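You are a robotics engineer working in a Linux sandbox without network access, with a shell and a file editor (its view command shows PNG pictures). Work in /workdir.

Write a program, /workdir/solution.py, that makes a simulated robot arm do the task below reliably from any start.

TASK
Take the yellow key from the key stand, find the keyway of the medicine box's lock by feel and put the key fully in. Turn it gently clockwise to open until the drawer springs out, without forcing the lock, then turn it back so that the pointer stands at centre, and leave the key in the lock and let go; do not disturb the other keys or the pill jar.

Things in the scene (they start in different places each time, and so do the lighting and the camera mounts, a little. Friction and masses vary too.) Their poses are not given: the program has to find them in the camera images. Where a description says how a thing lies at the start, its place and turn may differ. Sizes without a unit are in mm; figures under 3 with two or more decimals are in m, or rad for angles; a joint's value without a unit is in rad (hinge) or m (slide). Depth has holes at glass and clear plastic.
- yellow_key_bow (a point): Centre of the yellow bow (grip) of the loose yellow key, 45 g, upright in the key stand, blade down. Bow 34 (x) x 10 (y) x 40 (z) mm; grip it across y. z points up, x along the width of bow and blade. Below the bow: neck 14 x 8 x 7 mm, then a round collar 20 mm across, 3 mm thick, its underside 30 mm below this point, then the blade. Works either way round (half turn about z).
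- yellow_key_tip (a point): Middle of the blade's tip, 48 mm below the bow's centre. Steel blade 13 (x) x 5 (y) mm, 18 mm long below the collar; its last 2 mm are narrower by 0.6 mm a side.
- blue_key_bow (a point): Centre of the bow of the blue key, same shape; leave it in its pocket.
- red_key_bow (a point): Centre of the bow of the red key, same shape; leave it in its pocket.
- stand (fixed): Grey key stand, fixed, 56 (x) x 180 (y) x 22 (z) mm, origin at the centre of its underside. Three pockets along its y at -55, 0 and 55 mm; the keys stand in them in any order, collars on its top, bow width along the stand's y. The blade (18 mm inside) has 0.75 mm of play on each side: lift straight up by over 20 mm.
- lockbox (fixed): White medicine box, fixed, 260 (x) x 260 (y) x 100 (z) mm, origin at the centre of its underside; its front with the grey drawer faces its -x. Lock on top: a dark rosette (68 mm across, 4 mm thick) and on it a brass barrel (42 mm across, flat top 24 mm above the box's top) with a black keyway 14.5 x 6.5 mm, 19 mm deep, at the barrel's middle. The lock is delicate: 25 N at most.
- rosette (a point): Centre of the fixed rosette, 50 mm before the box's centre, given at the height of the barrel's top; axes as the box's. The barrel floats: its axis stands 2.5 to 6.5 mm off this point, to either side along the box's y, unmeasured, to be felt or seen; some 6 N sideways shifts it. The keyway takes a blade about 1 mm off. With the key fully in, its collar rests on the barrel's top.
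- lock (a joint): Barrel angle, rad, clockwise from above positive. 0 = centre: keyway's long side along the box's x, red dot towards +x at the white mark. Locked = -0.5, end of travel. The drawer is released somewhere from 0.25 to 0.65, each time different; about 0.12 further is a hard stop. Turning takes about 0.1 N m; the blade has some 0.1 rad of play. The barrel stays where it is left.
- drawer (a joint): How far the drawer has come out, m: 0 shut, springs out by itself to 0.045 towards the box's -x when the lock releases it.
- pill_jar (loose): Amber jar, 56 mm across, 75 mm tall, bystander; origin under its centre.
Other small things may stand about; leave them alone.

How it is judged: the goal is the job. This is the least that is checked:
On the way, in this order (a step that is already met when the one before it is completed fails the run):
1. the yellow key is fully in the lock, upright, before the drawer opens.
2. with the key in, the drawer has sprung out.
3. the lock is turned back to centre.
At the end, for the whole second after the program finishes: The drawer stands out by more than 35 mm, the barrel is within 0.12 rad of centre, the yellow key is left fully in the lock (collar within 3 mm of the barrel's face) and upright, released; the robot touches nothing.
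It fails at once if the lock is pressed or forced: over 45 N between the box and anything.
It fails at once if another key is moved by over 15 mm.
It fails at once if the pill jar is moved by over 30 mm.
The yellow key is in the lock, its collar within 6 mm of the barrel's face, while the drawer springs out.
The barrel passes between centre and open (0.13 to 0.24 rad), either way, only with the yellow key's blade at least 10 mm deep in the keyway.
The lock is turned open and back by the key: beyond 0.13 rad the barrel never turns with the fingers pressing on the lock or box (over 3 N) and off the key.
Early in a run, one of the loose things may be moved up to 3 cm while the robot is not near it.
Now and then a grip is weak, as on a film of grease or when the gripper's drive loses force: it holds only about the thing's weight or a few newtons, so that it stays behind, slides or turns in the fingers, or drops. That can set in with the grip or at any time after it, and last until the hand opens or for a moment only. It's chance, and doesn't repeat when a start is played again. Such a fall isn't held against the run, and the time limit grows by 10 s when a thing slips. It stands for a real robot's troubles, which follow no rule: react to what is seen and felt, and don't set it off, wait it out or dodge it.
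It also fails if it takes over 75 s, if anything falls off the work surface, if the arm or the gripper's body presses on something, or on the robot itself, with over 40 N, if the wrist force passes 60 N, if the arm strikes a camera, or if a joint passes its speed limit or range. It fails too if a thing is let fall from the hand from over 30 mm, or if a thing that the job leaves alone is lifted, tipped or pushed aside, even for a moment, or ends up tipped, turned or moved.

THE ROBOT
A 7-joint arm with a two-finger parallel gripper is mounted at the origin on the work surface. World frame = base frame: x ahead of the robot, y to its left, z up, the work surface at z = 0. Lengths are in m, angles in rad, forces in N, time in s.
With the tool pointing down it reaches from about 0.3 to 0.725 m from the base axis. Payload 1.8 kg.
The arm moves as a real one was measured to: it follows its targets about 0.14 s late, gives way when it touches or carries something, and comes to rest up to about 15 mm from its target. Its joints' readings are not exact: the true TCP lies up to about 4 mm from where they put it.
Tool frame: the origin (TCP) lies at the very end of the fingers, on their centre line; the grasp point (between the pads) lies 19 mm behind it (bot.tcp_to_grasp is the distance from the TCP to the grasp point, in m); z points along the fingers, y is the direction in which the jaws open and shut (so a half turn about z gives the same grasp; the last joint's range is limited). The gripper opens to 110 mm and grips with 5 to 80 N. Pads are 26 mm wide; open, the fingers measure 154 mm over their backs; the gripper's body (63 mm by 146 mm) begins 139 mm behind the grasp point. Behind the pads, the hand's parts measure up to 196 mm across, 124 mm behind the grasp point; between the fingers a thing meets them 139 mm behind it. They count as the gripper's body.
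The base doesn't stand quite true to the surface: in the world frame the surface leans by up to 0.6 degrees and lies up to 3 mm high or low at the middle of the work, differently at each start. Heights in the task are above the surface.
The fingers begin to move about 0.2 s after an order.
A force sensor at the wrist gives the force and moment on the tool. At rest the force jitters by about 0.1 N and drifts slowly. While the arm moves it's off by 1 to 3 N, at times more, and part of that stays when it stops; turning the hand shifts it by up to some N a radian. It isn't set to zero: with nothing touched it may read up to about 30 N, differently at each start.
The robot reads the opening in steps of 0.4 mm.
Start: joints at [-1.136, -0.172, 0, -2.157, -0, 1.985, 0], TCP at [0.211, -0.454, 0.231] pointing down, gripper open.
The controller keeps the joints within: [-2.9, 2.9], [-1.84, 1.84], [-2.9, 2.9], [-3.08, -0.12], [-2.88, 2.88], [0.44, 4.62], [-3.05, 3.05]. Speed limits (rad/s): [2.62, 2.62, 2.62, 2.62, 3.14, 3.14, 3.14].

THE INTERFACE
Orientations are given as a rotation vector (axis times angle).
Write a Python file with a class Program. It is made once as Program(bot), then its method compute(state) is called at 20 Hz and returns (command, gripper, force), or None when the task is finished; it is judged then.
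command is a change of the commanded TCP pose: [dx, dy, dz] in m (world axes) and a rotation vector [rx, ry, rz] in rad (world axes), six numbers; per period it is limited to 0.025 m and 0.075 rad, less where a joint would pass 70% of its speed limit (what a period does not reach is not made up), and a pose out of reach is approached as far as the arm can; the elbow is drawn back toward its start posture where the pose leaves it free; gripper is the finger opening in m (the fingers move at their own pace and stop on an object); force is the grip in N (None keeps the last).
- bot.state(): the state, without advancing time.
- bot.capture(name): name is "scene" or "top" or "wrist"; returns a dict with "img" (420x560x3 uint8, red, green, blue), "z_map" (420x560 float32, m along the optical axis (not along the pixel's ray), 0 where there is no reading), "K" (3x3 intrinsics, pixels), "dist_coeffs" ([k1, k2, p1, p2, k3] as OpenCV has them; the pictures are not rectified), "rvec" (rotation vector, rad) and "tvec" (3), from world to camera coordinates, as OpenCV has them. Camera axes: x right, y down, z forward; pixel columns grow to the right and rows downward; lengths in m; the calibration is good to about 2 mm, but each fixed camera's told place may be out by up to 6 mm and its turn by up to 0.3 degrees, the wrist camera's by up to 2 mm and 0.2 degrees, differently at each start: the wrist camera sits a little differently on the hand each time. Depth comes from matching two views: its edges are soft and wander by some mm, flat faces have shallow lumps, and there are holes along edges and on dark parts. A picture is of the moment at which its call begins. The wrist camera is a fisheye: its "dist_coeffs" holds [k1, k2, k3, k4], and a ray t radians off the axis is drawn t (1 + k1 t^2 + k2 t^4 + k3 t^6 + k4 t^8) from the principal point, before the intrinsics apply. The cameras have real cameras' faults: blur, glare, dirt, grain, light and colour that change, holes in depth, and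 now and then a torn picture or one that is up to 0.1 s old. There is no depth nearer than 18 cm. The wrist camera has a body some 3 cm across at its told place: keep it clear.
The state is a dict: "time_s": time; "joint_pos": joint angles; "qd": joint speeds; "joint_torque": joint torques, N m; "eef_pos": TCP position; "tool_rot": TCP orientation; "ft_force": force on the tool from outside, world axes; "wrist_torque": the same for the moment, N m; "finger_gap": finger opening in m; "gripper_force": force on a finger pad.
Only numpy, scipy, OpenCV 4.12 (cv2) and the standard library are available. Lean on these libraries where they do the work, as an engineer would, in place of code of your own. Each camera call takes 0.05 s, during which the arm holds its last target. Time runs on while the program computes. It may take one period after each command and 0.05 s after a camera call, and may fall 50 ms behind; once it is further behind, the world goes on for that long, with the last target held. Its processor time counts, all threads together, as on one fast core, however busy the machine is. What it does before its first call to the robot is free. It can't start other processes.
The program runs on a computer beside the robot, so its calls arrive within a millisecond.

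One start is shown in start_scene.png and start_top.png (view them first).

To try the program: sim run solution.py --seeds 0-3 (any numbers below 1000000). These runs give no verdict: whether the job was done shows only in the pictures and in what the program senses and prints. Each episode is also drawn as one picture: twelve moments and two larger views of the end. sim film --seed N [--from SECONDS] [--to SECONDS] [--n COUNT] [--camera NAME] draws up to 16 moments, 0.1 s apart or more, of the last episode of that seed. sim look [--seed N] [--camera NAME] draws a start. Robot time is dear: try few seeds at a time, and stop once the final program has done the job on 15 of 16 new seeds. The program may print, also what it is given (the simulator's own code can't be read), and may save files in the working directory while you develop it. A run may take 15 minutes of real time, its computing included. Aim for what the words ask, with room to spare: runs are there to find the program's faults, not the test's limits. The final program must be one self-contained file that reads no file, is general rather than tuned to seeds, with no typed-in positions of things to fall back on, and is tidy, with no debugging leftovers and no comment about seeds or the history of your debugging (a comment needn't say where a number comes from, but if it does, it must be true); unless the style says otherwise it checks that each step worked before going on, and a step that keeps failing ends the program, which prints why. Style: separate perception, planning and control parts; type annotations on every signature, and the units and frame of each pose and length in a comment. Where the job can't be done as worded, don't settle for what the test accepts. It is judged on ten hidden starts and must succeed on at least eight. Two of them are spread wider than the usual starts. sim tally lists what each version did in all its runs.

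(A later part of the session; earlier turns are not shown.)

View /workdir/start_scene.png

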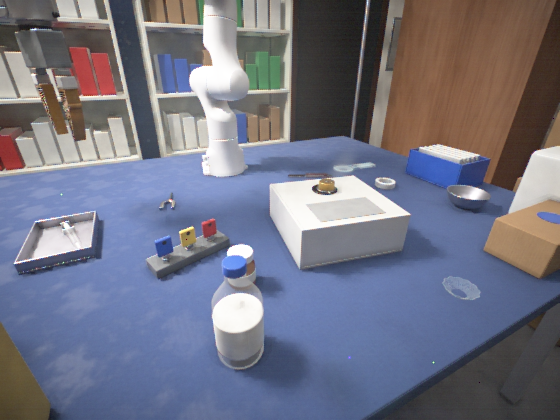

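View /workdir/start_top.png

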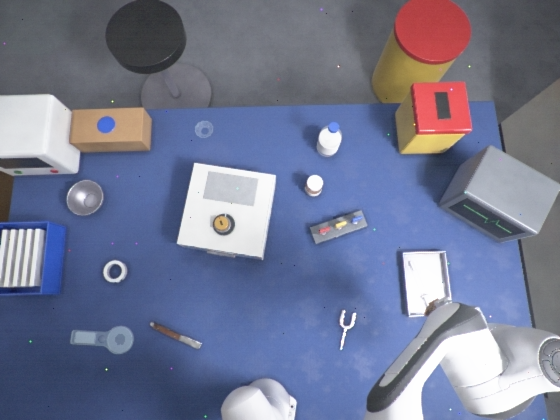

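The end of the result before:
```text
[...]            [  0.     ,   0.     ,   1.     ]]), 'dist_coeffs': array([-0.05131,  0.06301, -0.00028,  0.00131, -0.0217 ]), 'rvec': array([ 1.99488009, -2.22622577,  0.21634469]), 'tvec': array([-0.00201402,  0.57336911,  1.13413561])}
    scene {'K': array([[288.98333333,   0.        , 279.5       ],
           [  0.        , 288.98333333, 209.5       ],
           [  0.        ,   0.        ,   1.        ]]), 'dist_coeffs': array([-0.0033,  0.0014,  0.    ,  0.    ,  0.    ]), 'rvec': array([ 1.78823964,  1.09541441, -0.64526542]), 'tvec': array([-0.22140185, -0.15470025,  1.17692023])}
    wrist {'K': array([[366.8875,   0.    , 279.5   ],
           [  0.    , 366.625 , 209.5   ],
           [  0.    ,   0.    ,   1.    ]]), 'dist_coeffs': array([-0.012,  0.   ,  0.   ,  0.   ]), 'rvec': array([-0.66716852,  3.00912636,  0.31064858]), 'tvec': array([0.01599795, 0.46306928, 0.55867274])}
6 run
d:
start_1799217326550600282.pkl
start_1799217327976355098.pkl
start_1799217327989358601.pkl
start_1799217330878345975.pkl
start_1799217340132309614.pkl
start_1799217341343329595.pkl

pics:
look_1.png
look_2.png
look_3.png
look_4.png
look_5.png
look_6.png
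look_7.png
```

```bash
cd /workdir; cat > an.py <<'E'
import pickle,glob,numpy as np,cv2
from scipy.spatial.transform import Rotation as R
np.set_printoptions(precision=4,suppress=True)
rows=[]
for f in sorted(glob.glob('d/start*')):
    d=pickle.load(open(f,'rb'));s=d['state'];w=d['wrist'][0]
    Rc=R.from_rotvec(w['rvec']).as_matrix();c=-Rc.T@w['tvec'];Rt=R.from_rotvec(s['tool_rot']).as_matrix()
    print(Rt.T@(c-s['eef_pos']));print(Rt.T@Rc.T)
    for n in('top','scene'):
        t=d[n][0];Rc=R.from_rotvec(t['rvec']).as_matrix();print(n,-Rc.T@t['tvec'])
    t=d['top'][0]
    uv=np.stack(np.meshgrid(np.arange(560.),np.arange(420.)),-1).reshape(-1,1,2)
    n=cv2.undistortPoints(uv,t['K'],t['dist_coeffs']).reshape(420,560,2)
    P=np.dstack([n,np.ones((420,560))])*t['z_map'][...,None]
    W=(P-t['tvec'])@R.from_rotvec(t['rvec']).as_matrix()
    h=cv2.applyColorMap(np.clip((W[...,2]+.02)/.16*255,0,255).astype('u1'),cv2.COLORMAP_TURBO);h[t['z_map']==0]=0
    rows.append(np.hstack([cv2.resize(x[120:300,130:400],None,fx=2,fy=2,interpolation=0) for x in(t['img'][...,::-1],h)]))
print(Rt)
cv2.imwrite('m.png',np.vstack([np.hstack(rows[i:i+2]) for i in(0,2,4)]))
E
python3 an.py
```

View /workdir/m.png

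```text
[ 0.0675 -0.0165 -0.2211]
[[ 0.0015 -0.9789 -0.2045]
 [ 1.      0.0016 -0.0003]
 [ 0.0007 -0.2045  0.9789]]
top [ 0.3301 -0.0565  1.238 ]
scene [ 1.0985 -0.3337  0.3999]
[ 0.0675 -0.0165 -0.2211]
[[ 0.0015 -0.9789 -0.2045]
 [ 1.      0.0016 -0.0003]
 [ 0.0007 -0.2045  0.9789]]
top [ 0.3272 -0.0447  1.2408]
scene [ 1.1025 -0.3198  0.395 ]
[ 0.0675 -0.0165 -0.2211]
[[ 0.0015 -0.9789 -0.2045]
 [ 1.      0.0016 -0.0003]
 [ 0.0007 -0.2045  0.9789]]
top [ 0.3282 -0.0524  1.2382]
scene [ 1.0897 -0.3445  0.368 ]
[ 0.0675 -0.0165 -0.2211]
[[ 0.0015 -0.9789 -0.2045]
 [ 1.      0.0016 -0.0003]
 [ 0.0007 -0.2045  0.9789]]
top [ 0.3356 -0.0704  1.2179]
scene [ 1.0839 -0.3256  0.4118]
[ 0.0675 -0.0165 -0.2211]
[[ 0.0015 -0.9789 -0.2045]
 [ 1.      0.0016 -0.0003]
 [ 0.0007 -0.2045  0.9789]]
top [ 0.3263 -0.064   1.2442]
scene [ 1.1023 -0.3068  0.3976]
[ 0.0675 -0.0165 -0.2211]
[[ 0.0015 -0.9789 -0.2045]
 [ 1.      0.0016 -0.0003]
 [ 0.0007 -0.2045  0.9789]]
top [ 0.3281 -0.0518  1.2267]
scene [ 1.0903 -0.3389  0.3931]
[[ 0.4212 -0.9069  0.0001]
 [-0.9069 -0.4212 -0.0003]
 [ 0.0004  0.     -1.    ]]
```

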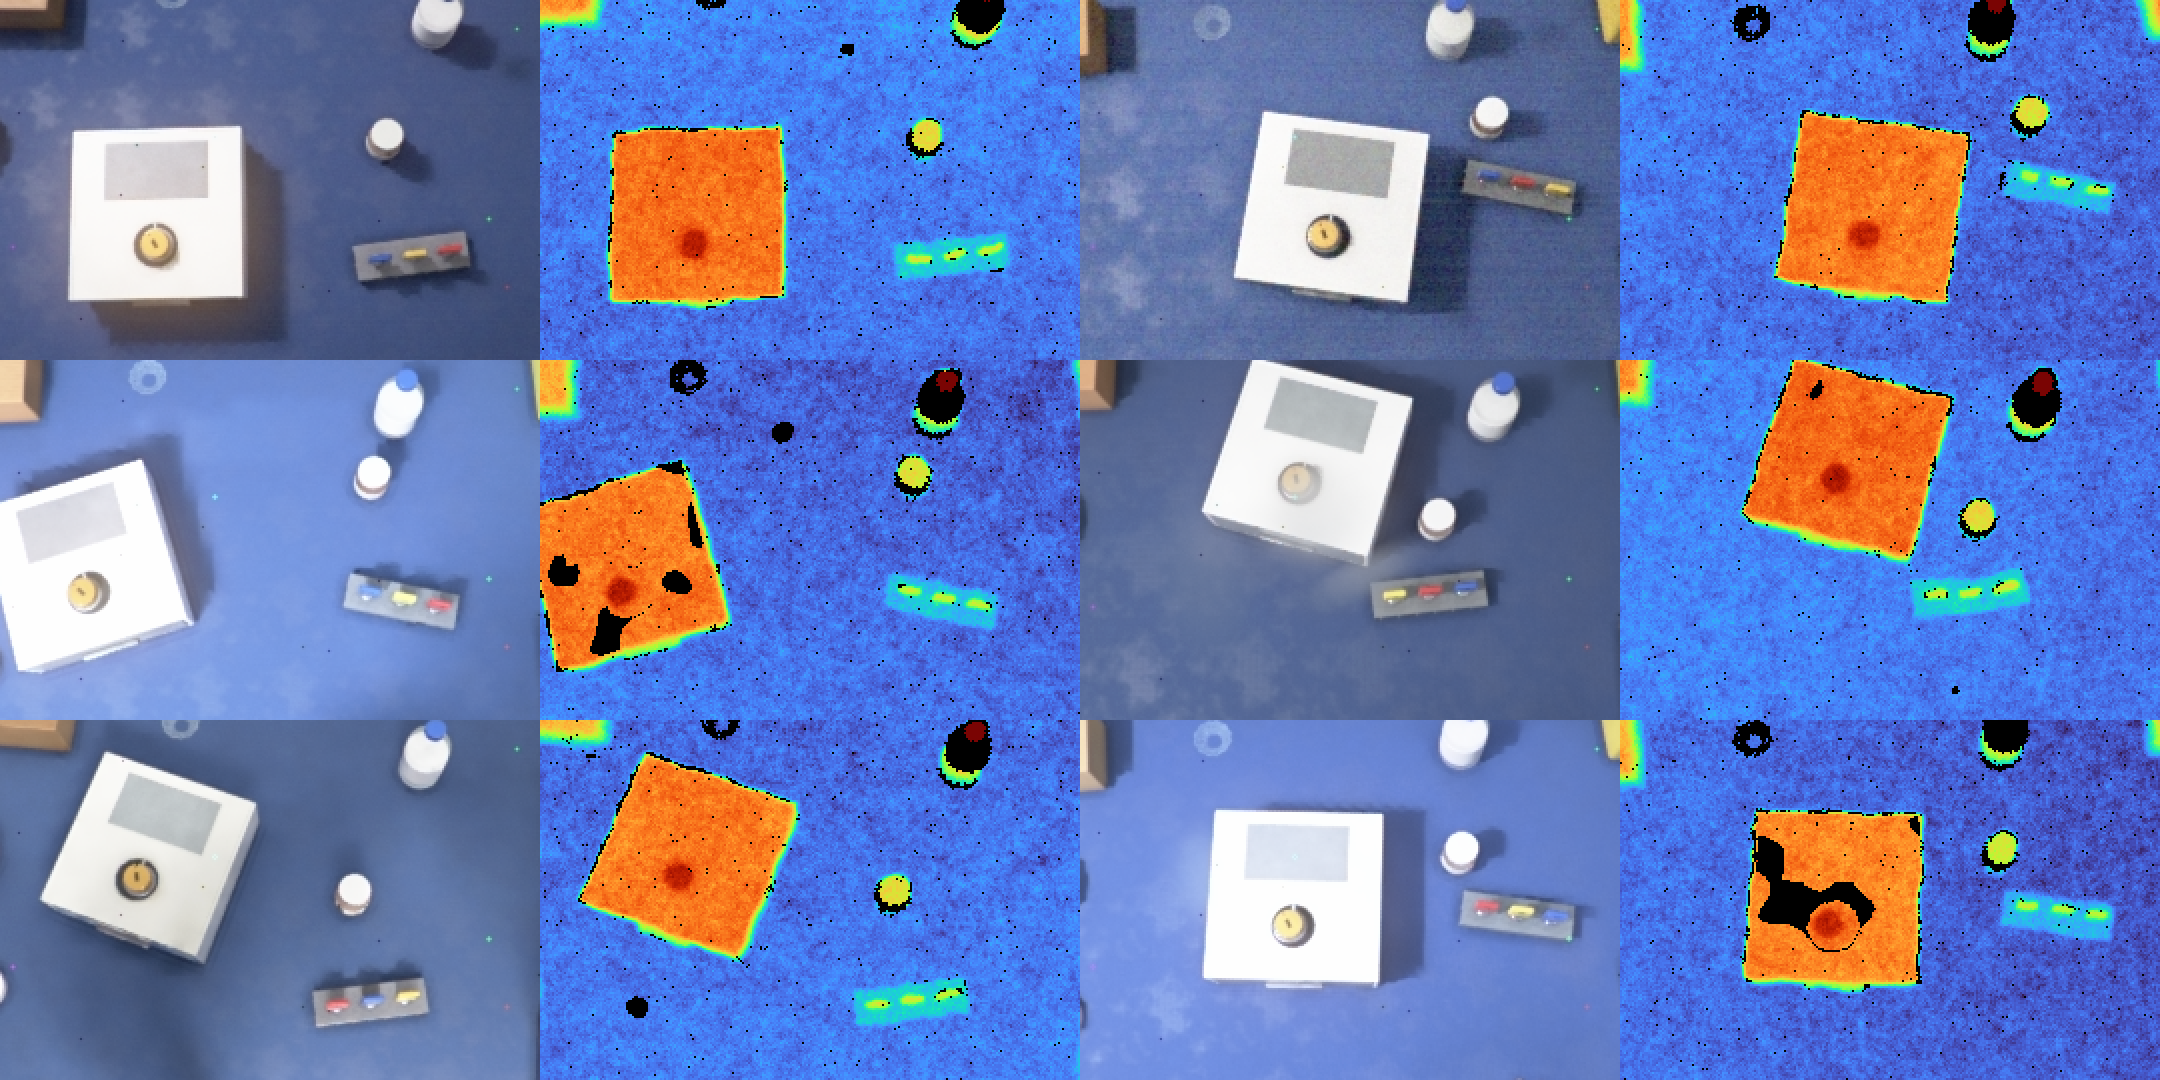

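```bash
cd /workdir; cat > ex1.py <<'E'
import numpy as np, pickle, time, cv2
from scipy.spatial.transform import Rotation as R
def cloud(t):
    uv=np.stack(np.meshgrid(np.arange(560.),np.arange(420.)),-1).reshape(-1,1,2)
    n=cv2.undistortPoints(uv,t['K'],t['dist_coeffs']).reshape(420,560,2)
    P=np.dstack([n,np.ones((420,560))])*t['z_map'][...,None]
    return (P-t['tvec'])@R.from_rotvec(t['rvec']).as_matrix()
def down(yaw): return R.from_euler('z',yaw)*R.from_rotvec([np.pi,0,0])
def survey(t):
    W=cloud(t);ok=(t['z_map']>0)&(np.hypot(W[...,0],W[...,1])>.3)&(W[...,0]>.25)&(W[...,0]<.85)&(abs(W[...,1])<.45)
    m=(ok&(abs(W[...,2]-.105)<.025)).astype('u1');n,l,s,_=cv2.connectedComponentsWithStats(m);b=l==1+s[1:,4].argmax()
    c,sz,a=cv2.minAreaRect(W[b][:,:2].astype('f4'));by=(np.radians(a)+np.pi/4)%(np.pi/2)-np.pi/4
    lock=np.median(W[b&(W[...,2]>np.median(W[b][:,2])+.015)],0)
    I=t['img'].astype(float);y=(np.minimum(I[...,0],I[...,1])-I[...,2])*(ok&(abs(W[...,2]-.055)<.025)&(W[...,1]>-.4)&(W[...,0]<.68))
    v,u=np.unravel_index(cv2.GaussianBlur(y,(0,0),1.5).argmax(),y.shape)
    n,l=cv2.connectedComponents((ok&(abs(W[...,2]-.045)<.033)).astype('u1'));p=W[l==l[v,u]][:,:2]
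    e=np.linalg.eigh(np.cov(p.T))[1][:,1];e*=-np.sign(e[1]);c=p.mean(0)
    k=c+e*.055*np.round((W[v,u,:2]-c)@e/.055)
    return lock,by,k,np.arctan2(e[1],e[0])
class Program:
    def __init__(s,bot):
        s.bot=bot;s.st=bot.state();s.p=s.st['eef_pos'].copy();s.r=R.from_rotvec(s.st['tool_rot']);s.g=.06;s.f=40;s.log=[];s.caps={};s.gen=s.run();s.tag=''
    def compute(s,st):
        s.st=st;p0,r0=s.p.copy(),s.r
        try: next(s.gen)
        except StopIteration:
            pickle.dump((s.log,s.caps),open(f'/workdir/d/ex1.pkl','wb'));return None
        s.log.append(dict(st,p=s.p.copy(),r=s.r.as_rotvec(),tag=s.tag))
        return np.r_[s.p-p0,(s.r*r0.inv()).as_rotvec()],s.g,s.f
    def move(s,p,r,T):
        p0,r0=s.p.copy(),s.r;d=(r*r0.inv()).as_rotvec();n=int(T*20)
        for i in range(1,n+1):
            u=i/n;u=u*u*(3-2*u);s.p=p0+(p-p0)*u;s.r=R.from_rotvec(d*u)*r0;yield
    def wait(s,T):
        for i in range(int(T*20)): yield
    def settle(s,p,r,T):
        for i in range(int(T*20)):
            s.p=s.p+.15*(p-s.st['eef_pos']);s.r=R.from_rotvec(.15*(r*R.from_rotvec(s.st['tool_rot']).inv()).as_rotvec())*s.r;yield
    def cap(s,n):
        s.caps[n]=({c:s.bot.capture(c) for c in('wrist','top','scene')},s.st)
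    def go(s,n,p,r,T):
        s.tag=n;p=np.array(p);yield from s.move(p,r,T);yield from s.wait(1);s.tag=n+'s';yield from s.settle(p,r,2);s.cap(n)
    def run(s):
        lock,by,k,ky=survey(s.bot.capture('top'));print(lock,by,k,ky)
        yield from s.go('lock_hi',lock+[0,0,.10],down(by+.5),2.5)
        yield from s.go('lock_lo',lock+[0,0,.035],down(by+.5),1)
        s.tag='ramp';p=s.p.copy()
        for d in([.004,0,0],[-.004,0,0],[0,0,0],[0,.004,0],[0,-.004,0],[0,0,0],[0,0,.004],[0,0,-.004],[0,0,0]):
            yield from s.move(p+d,s.r,1.5);yield from s.wait(.3)
        yield from s.move(s.p+[0,0,.05],s.r,.6)
        yield from s.go('key_hi',np.r_[k,.19],down(ky),2.5)
        yield from s.go('key_lo',np.r_[k,.085],down(ky),1)
        yield from s.go('key_at',np.r_[k,.035],down(ky),1)
        s.g=0;s.tag='close';yield from s.wait(1.5);s.cap('closed')
        s.tag='lift';yield from s.move(s.p+[0,0,.04],s.r,1.5)
        yield from s.go('lifted',np.r_[k,.2],down(ky),1)
        yield from s.go('held_hi',lock+[0,0,.07],down(by+.5),2.5)
        yield from s.go('held_lo',lock+[0,0,.036],down(by+.5),1)
        yield from s.go('held_turn',lock+[0,0,.036],down(by-.5),2)
E
sim run ex1.py --seeds 0; ls pics
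```

```text
seed 0: ran (64.15 s)
  peaks (forces smoothed over 0.04 s; joint_speed as a share of its limit): {'wrist_N': 11.1, 'joint_speed': 0.28}
  printed:
    [0.65565722 0.05646866 0.12647602] -0.2885168856450968 [ 0.48809068 -0.08740321] -1.4957834646557995
seed 0 drawn, picture: /workdir/pics/film_7_0.png
1 run
film_7_0.png
look_1.png
look_2.png
look_3.png
look_4.png
look_5.png
look_6.png
look_7.png
```

```bash
cd /workdir; cat > an.py <<'E'
import pickle,glob,numpy as np,cv2
from scipy.spatial.transform import Rotation as R
np.set_printoptions(precision=2,suppress=True,linewidth=200)
log,caps=pickle.load(open('d/ex1.pkl','rb'))
print(list(caps))
im=[c[0]['wrist']['img'][...,::-1] for c in caps.values()]
im+= [caps['held_turn'][0][n]['img'][...,::-1] for n in('top','scene')]
cv2.imwrite('m.png',np.vstack([np.hstack(im[i:i+4]) for i in(0,4,8)]))
f0=log[0]['ft_force']
for i,l in enumerate(log):
  if i%4==0: print('%.2f'%l['time_s'],l['tag'],l['eef_pos']*1e3,(l['p']-l['eef_pos'])*1e3,(R.from_rotvec(l['r'])*R.from_rotvec(l['tool_rot']).inv()).as_rotvec()*1e3,l['ft_force']-f0,'%.1f %.1f'%(l['finger_gap']*1e3,l['gripper_force']))
E
python3 an.py > o.txt; head -170 o.txt
```

View /workdir/m.png

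```bash
cd /workdir; sleep 3; tail -n +171 o.txt
```

```text
['lock_hi', 'lock_lo', 'key_hi', 'key_lo', 'key_at', 'closed', 'lifted', 'held_hi', 'held_lo', 'held_turn']
0.00 lock_hi [ 210.6  -453.43  231.26] [ 0.53  0.6  -0.01] [0.  0.  1.6] [0. 0. 0.] 110.3 0.0
0.25 lock_hi [ 211.49 -452.92  231.17] [11.57 13.77 -0.04] [-0.02 -0.38 35.62] [-0.85 -0.58 -0.08] 110.3 0.0
0.45 lock_hi [ 224.18 -443.65  228.4 ] [24.49 33.84  2.45] [-3.7  -5.86 81.49] [-0.86 -0.87  0.58] 63.0 0.0
0.65 lock_hi [ 253.29 -416.65  225.41] [31.92 48.7   5.05] [ -5.66 -15.45 113.52] [-1.28  0.46 -0.05] 59.9 0.0
0.85 lock_hi [ 294.15 -372.74  225.95] [35.81 56.07  4.02] [ -3.43 -16.   137.91] [-0.38 -1.77  0.15] 59.9 0.0
1.05 lock_hi [ 340.51 -317.87  226.95] [39.67 58.73  2.48] [  0.27 -14.09 154.02] [-0.9  -0.16  0.14] 59.9 0.0
1.25 lock_hi [ 387.86 -256.19  226.21] [45.26 57.71  2.66] [  3.75 -14.73 161.85] [-1.07 -0.36  0.14] 59.9 0.0
1.45 lock_hi [ 430.93 -192.38  226.66] [55.15 54.57  1.63] [ 18.16  -9.03 160.86] [-1.64 -1.37 -0.49] 59.9 0.0
1.65 lock_hi [ 478.75 -128.78  229.36] [57.55 48.5  -1.6 ] [ 15.56   4.01 155.9 ] [-1.11  1.22  0.97] 59.9 0.0
1.85 lock_hi [528.47 -71.32 229.39] [52.57 42.3  -2.11] [  7.29  13.9  139.95] [-0.45 -0.29 -0.61] 59.9 0.0
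2.05 lock_hi [573.75 -22.31 227.04] [43.84 35.16 -0.16] [  3.29  17.1  114.45] [ 0.14 -0.17 -0.05] 59.9 0.0
2.25 lock_hi [609.85  18.46 225.05] [33.34 23.73  1.56] [-1.1  12.79 88.62] [-0.99 -0.29  0.67] 59.9 0.0
2.45 lock_hi [635.76  48.63 223.4 ] [19.37  7.24  3.08] [-7.74  8.22 52.78] [-1.43  0.86 -0.43] 59.9 0.0
2.65 lock_hi [649.58  61.5  221.58] [ 6.07 -5.03  4.89] [-13.58   4.53  21.63] [-0.85 -0.1  -0.35] 59.9 0.0
2.85 lock_hi [653.21  58.61 221.21] [ 2.45 -2.14  5.27] [-7.49  3.92 15.58] [-2.05 -1.42  0.  ] 59.9 0.0
3.05 lock_hi [654.47  55.22 221.56] [1.19 1.24 4.92] [ 1.03  5.09 13.86] [-1.31 -0.82 -0.22] 59.9 0.0
3.25 lock_hi [655.14  53.72 221.05] [0.51 2.75 5.43] [ 8.97  5.57 12.12] [-1.54 -0.91  0.12] 59.9 0.0
3.45 lock_hi [655.57  52.97 220.56] [0.08 3.49 5.91] [12.99  5.39 11.22] [-2.05 -0.68 -0.14] 59.9 0.0
3.65 lock_his [655.92  53.02 220.38] [-0.35  5.03  8.85] [18.28  7.14 15.52] [-2.18 -0.56 -0.42] 59.9 0.0
3.85 lock_his [655.71  54.54 222.68] [-0.21  5.05  9.5 ] [18.02  6.39 15.72] [-1.84 -0.98 -0.07] 59.9 0.0
4.05 lock_his [656.04  55.88 226.01] [-0.68  4.33  7.13] [15.24  6.17 13.58] [-1.88 -0.53 -0.26] 59.9 0.0
4.25 lock_his [656.25  56.52 227.04] [-1.21  3.78  5.87] [13.52  6.1  11.91] [-1.56 -0.56 -0.07] 59.9 0.0
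4.45 lock_his [656.11  56.67 226.52] [-1.38  3.53  6.24] [13.05  5.   11.15] [-1.71 -0.53 -0.59] 59.9 0.0
4.65 lock_his [655.96  56.63 225.99] [-1.45  3.46  6.94] [13.    3.35 10.97] [-1.7  -0.62 -0.31] 59.9 0.0
4.85 lock_his [655.9   56.57 225.62] [-1.54  3.44  7.76] [13.02  1.51 11.01] [-1.85 -1.07 -0.4 ] 59.9 0.0
5.05 lock_his [656.07  56.58 225.59] [-1.91  3.38  8.33] [12.96  0.21 11.05] [-2.14 -0.83 -0.17] 59.9 0.0
5.25 lock_his [656.29  56.61 225.65] [-2.46  3.27  8.77] [12.86 -0.78 11.02] [-2.2  -1.33 -0.19] 59.9 0.0
5.45 lock_his [656.41  56.62 225.63] [-3.01  3.16  9.3 ] [12.8  -1.92 10.96] [-2.03 -0.84 -0.09] 59.9 0.0
5.80 lock_lo [656.44  56.58 225.65] [-3.01  2.98  4.93] [12.41 -2.17 10.29] [-1.96 -0.79 -0.23] 59.9 0.0
6.00 lock_lo [656.2  56.1 225.1] [ -2.25   2.74 -10.78] [10.84 -2.9   8.67] [-1.24 -0.54  0.7 ] 59.9 0.0
6.20 lock_lo [655.9   55.4  214.74] [ -1.25   2.47 -21.98] [ 9.58 -1.85  5.88] [-1.72 -0.89  0.98] 59.9 0.0
6.40 lock_lo [655.85  54.94 192.24] [ -0.57   2.04 -19.27] [ 7.62 -3.36  2.97] [-2.13 -0.86 -0.48] 59.9 0.0
6.60 lock_lo [656.    54.4  170.29] [-0.36  2.09 -8.28] [ 6.85 -6.53  1.68] [-1.98 -1.34 -0.54] 59.9 0.0
6.80 lock_lo [655.76  53.81 159.24] [-0.1   2.65  2.24] [ 8.45 -8.85  1.93] [-2.25 -0.73 -0.64] 59.9 0.0
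7.00 lock_lo [656.02  53.43 158.65] [-0.36  3.04  2.83] [10.29 -8.02  2.04] [-2.08 -0.24 -0.06] 59.9 0.0
7.20 lock_lo [656.15  53.07 158.6 ] [-0.5   3.4   2.88] [12.05 -7.64  2.13] [-1.97 -0.27 -0.17] 59.9 0.0
7.40 lock_lo [656.18  52.88 158.54] [-0.53  3.59  2.93] [12.94 -7.57  2.74] [-1.79 -0.72 -0.07] 59.9 0.0
7.60 lock_lo [656.19  52.87 158.49] [-0.53  3.6   2.98] [13.17 -7.59  3.63] [-1.72 -0.67 -0.14] 59.9 0.0
7.80 lock_los [656.29  53.08 158.47] [-0.88  4.98  4.36] [ 18.58 -10.71   6.66] [-1.41 -0.3  -0.3 ] 59.9 0.0
8.00 lock_los [657.34  54.99 158.74] [-2.68  4.42  5.79] [ 18.55 -11.11  11.91] [-1.98 -0.72  0.06] 59.9 0.0
8.20 lock_los [658.16  56.46 158.96] [-4.85  3.23  7.12] [ 15.72 -10.56  12.26] [-1.73 -0.76  0.  ] 59.9 0.0
8.40 lock_los [658.45  56.75 159.39] [-6.77  2.79  8.09] [ 13.96 -10.43  10.97] [-2.05 -1.08  0.09] 59.9 0.0
8.60 lock_los [658.67  56.75 161.12] [-8.78  2.62  6.99] [13.22 -7.87  9.97] [-1.65 -0.98 -0.2 ] 59.9 0.0
8.80 lock_los [657.3   56.68 162.16] [-8.77  2.54  5.71] [13.29 -6.84  9.48] [-1.51 -0.77 -0.12] 59.9 0.0
9.00 lock_los [655.49  56.52 162.  ] [-7.24  2.63  5.48] [13.77 -8.52  9.35] [-2.   -1.08  0.08] 59.9 0.0
9.20 lock_los [654.79  56.36 161.53] [-6.11  2.82  5.82] [ 14.1  -10.21   9.43] [-1.91 -1.06 -0.16] 59.9 0.0
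9.40 lock_los [654.99  56.32 161.4 ] [-5.86  2.96  5.98] [ 14.14 -10.18   9.56] [-1.71 -1.   -0.02] 59.9 0.0
9.60 lock_los [655.21  56.37 161.45] [-5.77  2.98  5.97] [14.13 -9.76  9.63] [-1.75 -1.03  0.04] 59.9 0.0
9.95 ramp [655.29  56.42 161.45] [-5.67  2.94  5.97] [14.18 -9.57  9.61] [-1.79 -1.07  0.14] 59.9 0.0
10.15 ramp [655.29  56.38 161.44] [-5.23  2.98  5.98] [14.17 -9.56  9.63] [-1.79 -1.07 -0.11] 59.9 0.0
10.35 ramp [655.31  56.32 161.43] [-4.58  3.04  5.98] [14.23 -9.53  9.66] [-1.76 -1.23 -0.1 ] 59.9 0.0
10.55 ramp [655.33  56.25 161.43] [-3.83  3.11  5.99] [14.29 -9.48  9.7 ] [-1.67 -0.87 -0.02] 59.9 0.0
10.75 ramp [655.36  56.15 161.43] [-3.08  3.21  5.99] [14.35 -9.43  9.74] [-2.11 -0.86  0.06] 59.9 0.0
10.95 ramp [655.39  56.05 161.42] [-2.44  3.31  5.99] [14.4  -9.38  9.8 ] [-1.78 -0.93  0.07] 59.9 0.0
11.15 ramp [655.41  55.98 161.42] [-2.02  3.38  5.99] [14.45 -9.33  9.84] [-1.86 -0.91 -0.29] 59.9 0.0
11.35 ramp [655.43  55.93 161.42] [-1.92  3.43  6.  ] [14.48 -9.31  9.86] [-1.94 -0.93 -0.13] 59.9 0.0
11.55 ramp [655.43  55.92 161.42] [-1.92  3.45  6.  ] [14.5  -9.31  9.87] [-1.66 -0.7   0.05] 59.9 0.0
11.75 ramp [655.43  55.92 161.41] [-2.15  3.44  6.01] [14.51 -9.31  9.87] [-1.87 -1.16 -0.01] 59.9 0.0
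11.95 ramp [655.43  55.94 161.41] [-3.02  3.42  6.01] [14.51 -9.32  9.86] [-1.76 -1.   -0.4 ] 59.9 0.0
12.15 ramp [655.42  56.04 161.4 ] [-4.35  3.32  6.01] [14.49 -9.32  9.82] [-1.71 -0.95 -0.14] 59.9 0.0
12.35 ramp [655.4  56.2 161.4] [-5.89  3.16  6.02] [14.46 -9.33  9.72] [-1.74 -0.84 -0.19] 59.9 0.0
12.55 ramp [655.37  56.37 161.39] [-7.43  2.99  6.03] [14.43 -9.36  9.61] [-1.73 -0.79  0.05] 59.9 0.0
12.75 ramp [654.72  56.47 161.26] [-8.11  2.89  6.16] [14.45 -9.63  9.51] [-1.99 -0.77  0.17] 59.9 0.0
12.95 ramp [653.47  56.47 161.28] [-7.74  2.89  6.13] [14.52 -9.79  9.44] [-1.77 -1.01 -0.02] 59.9 0.0
13.15 ramp [652.44  56.44 161.44] [-6.93  2.92  5.98] [14.58 -9.81  9.45] [-1.23 -0.93 -0.02] 59.9 0.0
13.35 ramp [652.    56.4  161.49] [-6.5   2.96  5.93] [14.62 -9.81  9.52] [-1.71 -1.    0.15] 59.9 0.0
13.55 ramp [651.96  56.37 161.42] [-6.34  2.99  5.99] [14.64 -9.81  9.59] [-1.88 -0.9  -0.06] 59.9 0.0
13.75 ramp [651.97  56.35 161.42] [-5.91  3.01  6.  ] [14.65 -9.79  9.61] [-2.11 -0.9   0.05] 59.9 0.0
13.95 ramp [651.99  56.3  161.42] [-5.26  3.06  6.  ] [14.67 -9.75  9.63] [-2.13 -0.71  0.09] 59.9 0.0
14.15 ramp [652.02  56.23 161.43] [-4.51  3.13  5.99] [14.68 -9.69  9.67] [-2.02 -0.52  0.07] 59.9 0.0
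14.35 ramp [652.05  56.14 161.43] [-3.76  3.22  5.99] [14.7  -9.61  9.71] [-1.92 -0.92  0.14] 59.9 0.0
14.55 ramp [652.08  56.05 161.43] [-3.12  3.31  5.98] [14.72 -9.55  9.76] [-2.07 -0.83  0.13] 59.9 0.0
14.75 ramp [652.11  55.98 161.44] [-2.71  3.38  5.98] [14.73 -9.49  9.79] [-2.12 -1.01  0.02] 59.9 0.0
14.95 ramp [652.12  55.94 161.44] [-2.61  3.42  5.98] [14.74 -9.45  9.82] [-2.   -0.87 -0.24] 59.9 0.0
15.15 ramp [652.12  55.93 161.44] [-2.62  3.43  5.98] [14.74 -9.45  9.82] [-2.25 -0.89 -0.13] 59.9 0.0
15.35 ramp [652.12  55.94 161.44] [-2.62  3.53  5.98] [14.74 -9.45  9.82] [-1.95 -1.1   0.19] 59.9 0.0
15.55 ramp [652.12  56.06 161.44] [-2.61  3.85  5.98] [14.72 -9.44  9.68] [-2.   -1.31 -0.27] 59.9 0.0
15.75 ramp [652.08  56.5  161.44] [-2.58  4.08  5.97] [14.64 -9.43  9.09] [-1.36 -1.   -0.27] 59.9 0.0
15.95 ramp [652.03  57.18 161.44] [-2.52  4.18  5.97] [14.54 -9.41  8.15] [-1.72 -0.33 -0.18] 59.9 0.0
16.15 ramp [651.97  57.94 161.45] [-2.46  4.21  5.97] [14.44 -9.39  7.08] [-1.85 -0.69 -0.3 ] 59.9 0.0
16.35 ramp [651.92  58.67 161.45] [-2.41  4.14  5.97] [14.35 -9.37  6.04] [-2.04 -0.75  0.17] 59.9 0.0
16.55 ramp [651.87  59.29 161.45] [-2.36  3.95  5.97] [14.27 -9.35  5.17] [-1.86 -0.37 -0.09] 59.9 0.0
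16.75 ramp [651.83  59.7  161.45] [-2.33  3.66  5.97] [14.21 -9.34  4.6 ] [-2.05 -0.33 -0.19] 59.9 0.0
16.95 ramp [651.82  59.81 161.45] [-2.32  3.55  5.97] [14.17 -9.34  4.47] [-1.71 -0.73 -0.16] 59.9 0.0
17.15 ramp [651.83  59.81 161.45] [-2.32  3.33  5.97] [14.15 -9.34  4.5 ] [-2.06 -0.95 -0.39] 59.9 0.0
17.35 ramp [651.85  59.57 161.45] [-2.34  2.69  5.97] [14.24 -9.34  4.87] [-1.67 -0.83 -0.52] 59.9 0.0
17.55 ramp [651.92  58.75 161.44] [-2.41  2.17  5.97] [14.63 -9.32  6.03] [-1.78 -0.95 -0.81] 59.9 0.0
17.75 ramp [652.03  57.52 161.44] [-2.52  1.84  5.98] [15.23 -9.28  7.76] [-2.21 -0.59 -0.47] 59.9 0.0
17.95 ramp [652.14  56.15 161.43] [-2.64  1.65  5.99] [15.84 -9.25  9.15] [-1.83 -0.24 -0.05] 59.9 0.0
18.15 ramp [652.26  54.78 161.43] [-2.75  1.69  5.99] [16.3  -9.22  9.31] [-1.51 -0.62 -0.  ] 59.9 0.0
18.35 ramp [652.35  53.62 161.42] [-2.85  1.97  6.  ] [16.69 -9.2   9.26] [-1.66 -1.02 -0.24] 59.9 0.0
18.55 ramp [652.41  52.91 161.42] [-2.9   2.45  6.  ] [16.95 -9.18  9.19] [-1.6  -0.79  0.22] 59.9 0.0
18.75 ramp [652.42  52.76 161.42] [-2.92  2.6   6.  ] [17.01 -9.18  9.17] [-1.68 -0.8  -0.05] 59.9 0.0
18.95 ramp [652.42  52.76 161.42] [-2.92  2.71  6.  ] [17.01 -9.18  9.17] [-1.64 -0.79 -0.09] 59.9 0.0
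19.15 ramp [652.42  52.76 161.42] [-2.92  3.15  6.  ] [17.01 -9.19  9.17] [-1.38 -0.84 -0.02] 59.9 0.0
19.35 ramp [652.42  52.8  161.42] [-2.91  3.78  6.  ] [16.91 -9.19  9.22] [-1.74 -0.82 -0.06] 59.9 0.0
19.55 ramp [652.42  52.85 161.42] [-2.91  4.51  6.  ] [16.73 -9.21  9.3 ] [-1.77 -0.91 -0.33] 59.9 0.0
19.75 ramp [652.41  52.91 161.42] [-2.9   5.23  6.  ] [16.52 -9.23  9.4 ] [-1.7  -0.85 -0.06] 59.9 0.0
19.95 ramp [652.38  53.23 161.42] [-2.88  5.58  6.  ] [16.39 -9.24  9.04] [-1.88 -0.93  0.27] 59.9 0.0
20.15 ramp [652.33  53.91 161.42] [-2.82  5.34  6.  ] [16.32 -9.24  8.07] [-1.4  -0.78  0.25] 59.9 0.0
20.35 ramp [652.29  54.36 161.42] [-2.78  5.    6.  ] [16.3  -9.23  7.41] [-1.69 -0.65 -0.07] 59.9 0.0
20.55 ramp [652.29  54.43 161.42] [-2.78  4.93  6.  ] [16.29 -9.23  7.3 ] [-1.71 -0.83 -0.18] 59.9 0.0
20.75 ramp [652.28  54.43 161.42] [-2.78  4.93  6.11] [16.29 -9.23  7.3 ] [-1.4  -0.85  0.08] 59.9 0.0
20.95 ramp [652.28  54.43 161.42] [-2.78  4.93  6.55] [16.29 -9.23  7.3 ] [-1.46 -0.56  0.08] 59.9 0.0
21.15 ramp [652.28  54.43 161.42] [-2.78  4.93  7.22] [16.29 -9.23  7.3 ] [-1.44 -0.61 -0.19] 59.9 0.0
21.35 ramp [652.28  54.43 161.42] [-2.78  4.93  8.  ] [16.29 -9.23  7.31] [-1.59 -0.93 -0.16] 59.9 0.0
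21.55 ramp [652.32  54.44 161.54] [-2.81  4.92  8.66] [16.27 -9.04  7.3 ] [-1.99 -0.4  -0.16] 59.9 0.0
21.75 ramp [652.48  54.45 162.16] [-2.97  4.91  8.71] [16.2  -8.1   7.31] [-1.59  0.05 -0.42] 59.9 0.0
21.95 ramp [652.66  54.46 162.85] [-3.15  4.9   8.45] [16.11 -7.05  7.32] [-1.77 -0.63 -0.08] 59.9 0.0
22.15 ramp [652.76  54.47 163.24] [-3.25  4.89  8.17] [16.06 -6.45  7.33] [-2.03 -0.41 -0.21] 59.9 0.0
22.35 ramp [652.78  54.47 163.32] [-3.27  4.89  8.1 ] [16.05 -6.34  7.33] [-1.78 -0.21 -0.21] 59.9 0.0
22.55 ramp [652.78  54.47 163.32] [-3.27  4.89  7.88] [16.04 -6.34  7.34] [-1.85 -0.6  -0.43] 59.9 0.0
22.75 ramp [652.78  54.48 163.32] [-3.27  4.88  7.  ] [16.03 -6.34  7.34] [-1.61 -0.42 -0.31] 59.9 0.0
22.95 ramp [652.78  54.48 163.32] [-3.27  4.88  5.66] [16.02 -6.34  7.35] [-1.72 -0.46 -0.11] 59.9 0.0
23.15 ramp [652.78  54.49 163.32] [-3.27  4.87  4.1 ] [15.99 -6.35  7.36] [-1.69 -0.44 -0.27] 59.9 0.0
23.35 ramp [652.78  54.5  163.32] [-3.27  4.86  2.54] [15.97 -6.35  7.37] [-1.63 -0.43 -0.16] 59.9 0.0
23.55 ramp [652.66  54.5  163.19] [-3.15  4.86  1.33] [15.96 -6.62  7.38] [-1.6  -0.49  0.18] 59.9 0.0
23.75 ramp [652.2   54.47 162.36] [-2.69  4.89  1.28] [16.01 -7.41  7.37] [-2.25 -0.67 -0.17] 59.9 0.0
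23.95 ramp [651.94  54.45 161.53] [-2.43  4.91  1.89] [16.03 -7.6   7.36] [-1.5  -0.72 -0.36] 59.9 0.0
24.15 ramp [651.86  54.45 161.3 ] [-2.35  4.91  2.12] [16.03 -7.66  7.35] [-1.6  -0.85 -0.15] 59.9 0.0
24.35 ramp [651.88  54.45 161.3 ] [-2.37  4.91  2.23] [16.02 -7.61  7.36] [-1.49 -0.7  -0.58] 59.9 0.0
24.55 ramp [651.88  54.45 161.3 ] [-2.37  4.91  2.67] [16.02 -7.61  7.36] [-1.36 -0.96 -0.67] 59.9 0.0
24.75 ramp [651.88  54.45 161.3 ] [-2.37  4.91  3.33] [16.02 -7.61  7.36] [-1.77 -0.85 -0.38] 59.9 0.0
24.95 ramp [651.88  54.45 161.3 ] [-2.37  4.91  4.11] [16.02 -7.61  7.36] [-1.42 -1.   -0.54] 59.9 0.0
25.15 ramp [651.88  54.45 161.3 ] [-2.37  4.91  4.89] [16.02 -7.6   7.36] [-1.61 -0.86 -0.58] 59.9 0.0
25.35 ramp [651.88  54.45 161.3 ] [-2.37  4.91  5.56] [16.02 -7.61  7.36] [-1.88 -0.93 -0.43] 59.9 0.0
25.55 ramp [651.88  54.45 161.3 ] [-2.37  4.91  6.  ] [16.02 -7.6   7.35] [-1.76 -1.15 -0.39] 59.9 0.0
25.75 ramp [651.88  54.45 161.3 ] [-2.37  4.91  6.11] [16.02 -7.61  7.35] [-1.68 -1.01 -0.26] 59.9 0.0
25.95 ramp [651.88  54.45 161.3 ] [-2.37  4.91  6.11] [16.02 -7.61  7.36] [-1.68 -0.69 -0.3 ] 59.9 0.0
26.15 ramp [651.88  54.45 161.31] [-2.37  4.91 13.92] [16.02 -7.6   7.36] [-1.77 -1.   -0.37] 59.9 0.0
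26.35 ramp [653.02  54.53 166.08] [-3.51  4.84 32.53] [15.67 -2.84  7.42] [-1.44 -1.26 -1.26] 59.9 0.0
26.55 ramp [653.08  54.39 188.14] [-3.57  4.97 28.29] [15.78 -0.65  7.66] [-1.56 -0.61 -0.79] 59.9 0.0
26.75 key_hi [653.38  54.46 209.97] [-5.55  3.38  7.16] [15.01  5.79 -9.7 ] [-1.63 -1.42  0.75] 59.9 0.0
26.95 key_hi [652.87  54.18 212.8 ] [-11.97  -2.64   3.15] [ 13.09   6.44 -75.74] [-1.97 -0.47 -0.31] 59.9 0.0
27.15 key_hi [650.01  47.96 210.29] [-20.51  -6.79   3.73] [  13.49    0.24 -128.26] [-0.84 -0.88  0.16] 59.9 0.0
27.35 key_hi [639.3   36.78 207.2 ] [-24.66  -9.12   4.3 ] [  14.9   -10.   -165.94] [-1.34  0.08 -0.55] 59.9 0.0
27.55 key_hi [624.94  22.83 205.73] [-27.64 -10.94   2.82] [  16.33  -11.96 -192.76] [-1.03  0.46 -0.95] 59.9 0.0
27.75 key_hi [607.21   7.47 203.59] [-28.74 -12.7    1.76] [  16.1   -13.51 -209.2 ] [-1.48 -0.15  0.95] 59.9 0.0
27.95 key_hi [587.72  -8.27 200.47] [-28.58 -14.54   1.59] [  12.91  -15.2  -215.23] [-1.06 -0.83  0.37] 59.9 0.0
28.15 key_hi [567.71 -24.95 197.11] [-27.41 -14.99   1.76] [   7.07  -16.31 -210.19] [ 0.32  0.36 -1.65] 59.9 0.0
28.35 key_hi [548.2  -41.04 193.94] [-25.25 -14.67   1.99] [   0.35  -16.65 -194.79] [-0.69  0.74 -0.5 ] 59.9 0.0
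28.55 key_hi [530.27 -55.23 191.05] [-22.18 -13.99   2.35] [  -6.02  -16.47 -169.64] [-0.69 -0.28 -0.77] 59.9 0.0
28.75 key_hi [514.93 -67.15 188.58] [-18.24 -12.43   2.88] [ -11.13  -16.1  -134.78] [-1.03 -0.38  0.56] 59.9 0.0
28.95 key_hi [503.14 -76.37 186.71] [-13.38  -9.51   3.57] [-14.63 -15.76 -90.04] [0.23 0.55 0.03] 59.9 0.0
29.15 key_hi [495.8  -82.17 185.61] [-7.71 -5.23  4.39] [-16.46 -15.59 -37.49] [ 0.62 -0.71 -0.17] 59.9 0.0
29.35 key_hi [493.43 -83.95 185.33] [-5.34 -3.45  4.67] [-16.88 -15.01 -17.17] [0.46 0.15 0.56] 59.9 0.0
29.55 key_hi [493.48 -83.62 185.27] [-5.39 -3.78  4.73] [-16.18 -14.8  -14.75] [ 0.31  0.24 -0.32] 59.9 0.0
29.75 key_hi [493.52 -83.56 185.31] [-5.43 -3.85  4.69] [-15.45 -14.81 -14.66] [ 0.62  0.4  -0.26] 59.9 0.0
29.95 key_hi [493.48 -83.84 185.34] [-5.38 -3.57  4.66] [-14.81 -14.87 -14.28] [ 0.27  0.23 -0.4 ] 59.9 0.0
30.15 key_his [493.44 -84.   185.35] [-6.15 -3.91  5.35] [-16.34 -17.19 -16.23] [ 0.24 -0.02  0.05] 59.9 0.0
30.35 key_his [493.41 -84.33 185.66] [-9.34 -5.53  7.76] [-23.7  -22.92 -20.57] [ 1.03  0.21 -0.76] 59.9 0.0
30.55 key_his [491.16 -85.41 187.9 ] [-9.57 -5.95  7.39] [-26.76 -21.27 -17.47] [ 0.45 -0.66 -0.15] 59.9 0.0
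30.75 key_his [488.07 -86.5  190.68] [-7.12 -5.6   4.77] [-24.69 -16.72 -14.61] [-0.36  0.47  0.34] 59.9 0.0
30.95 key_his [486.64 -86.81 191.31] [-5.05 -5.7   3.37] [-22.79 -13.27 -13.46] [ 0.06 -0.11  0.65] 59.9 0.0
31.15 key_his [486.46 -86.91 190.73] [-3.92 -5.9   3.4 ] [-21.93 -11.82 -13.22] [ 0.49 -0.19  0.29] 59.9 0.0
31.35 key_his [486.45 -87.09 190.74] [-2.93 -5.96  2.95] [-21.16 -10.4  -12.62] [ 0.63 -0.04 -0.09] 59.9 0.0
31.55 key_his [486.43 -87.24 190.76] [-1.92 -5.93  2.49] [-20.15  -9.04 -11.93] [ 0.65 -0.19  0.22] 59.9 0.0
31.75 key_his [486.41 -87.34 190.77] [-0.9  -5.9   2.02] [-18.9   -7.71 -11.29] [ 0.4   0.17 -0.02] 59.9 0.0
31.95 key_his [486.41 -87.42 190.78] [ 0.12 -5.83  1.54] [-17.45  -6.4  -10.64] [0.33 0.11 0.14] 59.9 0.0
32.15 key_lo [486.39 -87.5  190.79] [ 0.9  -5.67  0.4 ] [-16.01  -5.4  -10.02] [ 0.81 -0.13  0.36] 59.9 0.0
32.50 key_lo [486.79 -87.65 190.37] [  0.62  -4.66 -15.12] [-12.68  -3.05  -8.31] [0.35 0.54 0.89] 59.9 0.0
32.70 key_lo [488.18 -87.76 177.94] [ -0.55  -2.98 -31.46] [-6.33  3.54 -5.75] [1.02 0.42 1.32] 59.9 0.0
32.90 key_lo [488.14 -87.44 147.97] [ -0.28  -1.6  -32.83] [-0.03  2.78 -3.64] [ 0.98 -0.46  0.24] 59.9 0.0
33.10 key_lo [487.5  -87.06 114.33] [  0.54  -0.69 -22.83] [ 4.75 -2.37 -2.68] [0.21 0.92 0.3 ] 59.9 0.0
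33.30 key_lo [486.91 -86.86  89.93] [ 1.18 -0.54 -4.93] [ 6.27 -8.61 -3.16] [ 1.06  0.52 -0.61] 59.9 0.0
33.50 key_lo [486.87 -86.92  82.6 ] [ 1.22 -0.48  2.4 ] [  6.21 -12.2   -3.38] [ 0.48  0.15 -0.31] 59.9 0.0
33.70 key_lo [487.21 -87.06  82.69] [ 0.88 -0.35  2.31] [  6.38 -11.18  -3.22] [0.52 0.06 0.07] 59.9 0.0
33.90 key_lo [487.24 -87.06  82.7 ] [ 0.85 -0.34  2.3 ] [  6.39 -11.09  -3.22] [ 0.49 -0.05 -0.19] 59.9 0.0
34.10 key_lo [487.24 -87.05  82.7 ] [ 0.85 -0.35  2.3 ] [  6.39 -11.09  -3.24] [ 0.3   0.   -0.36] 59.9 0.0
```

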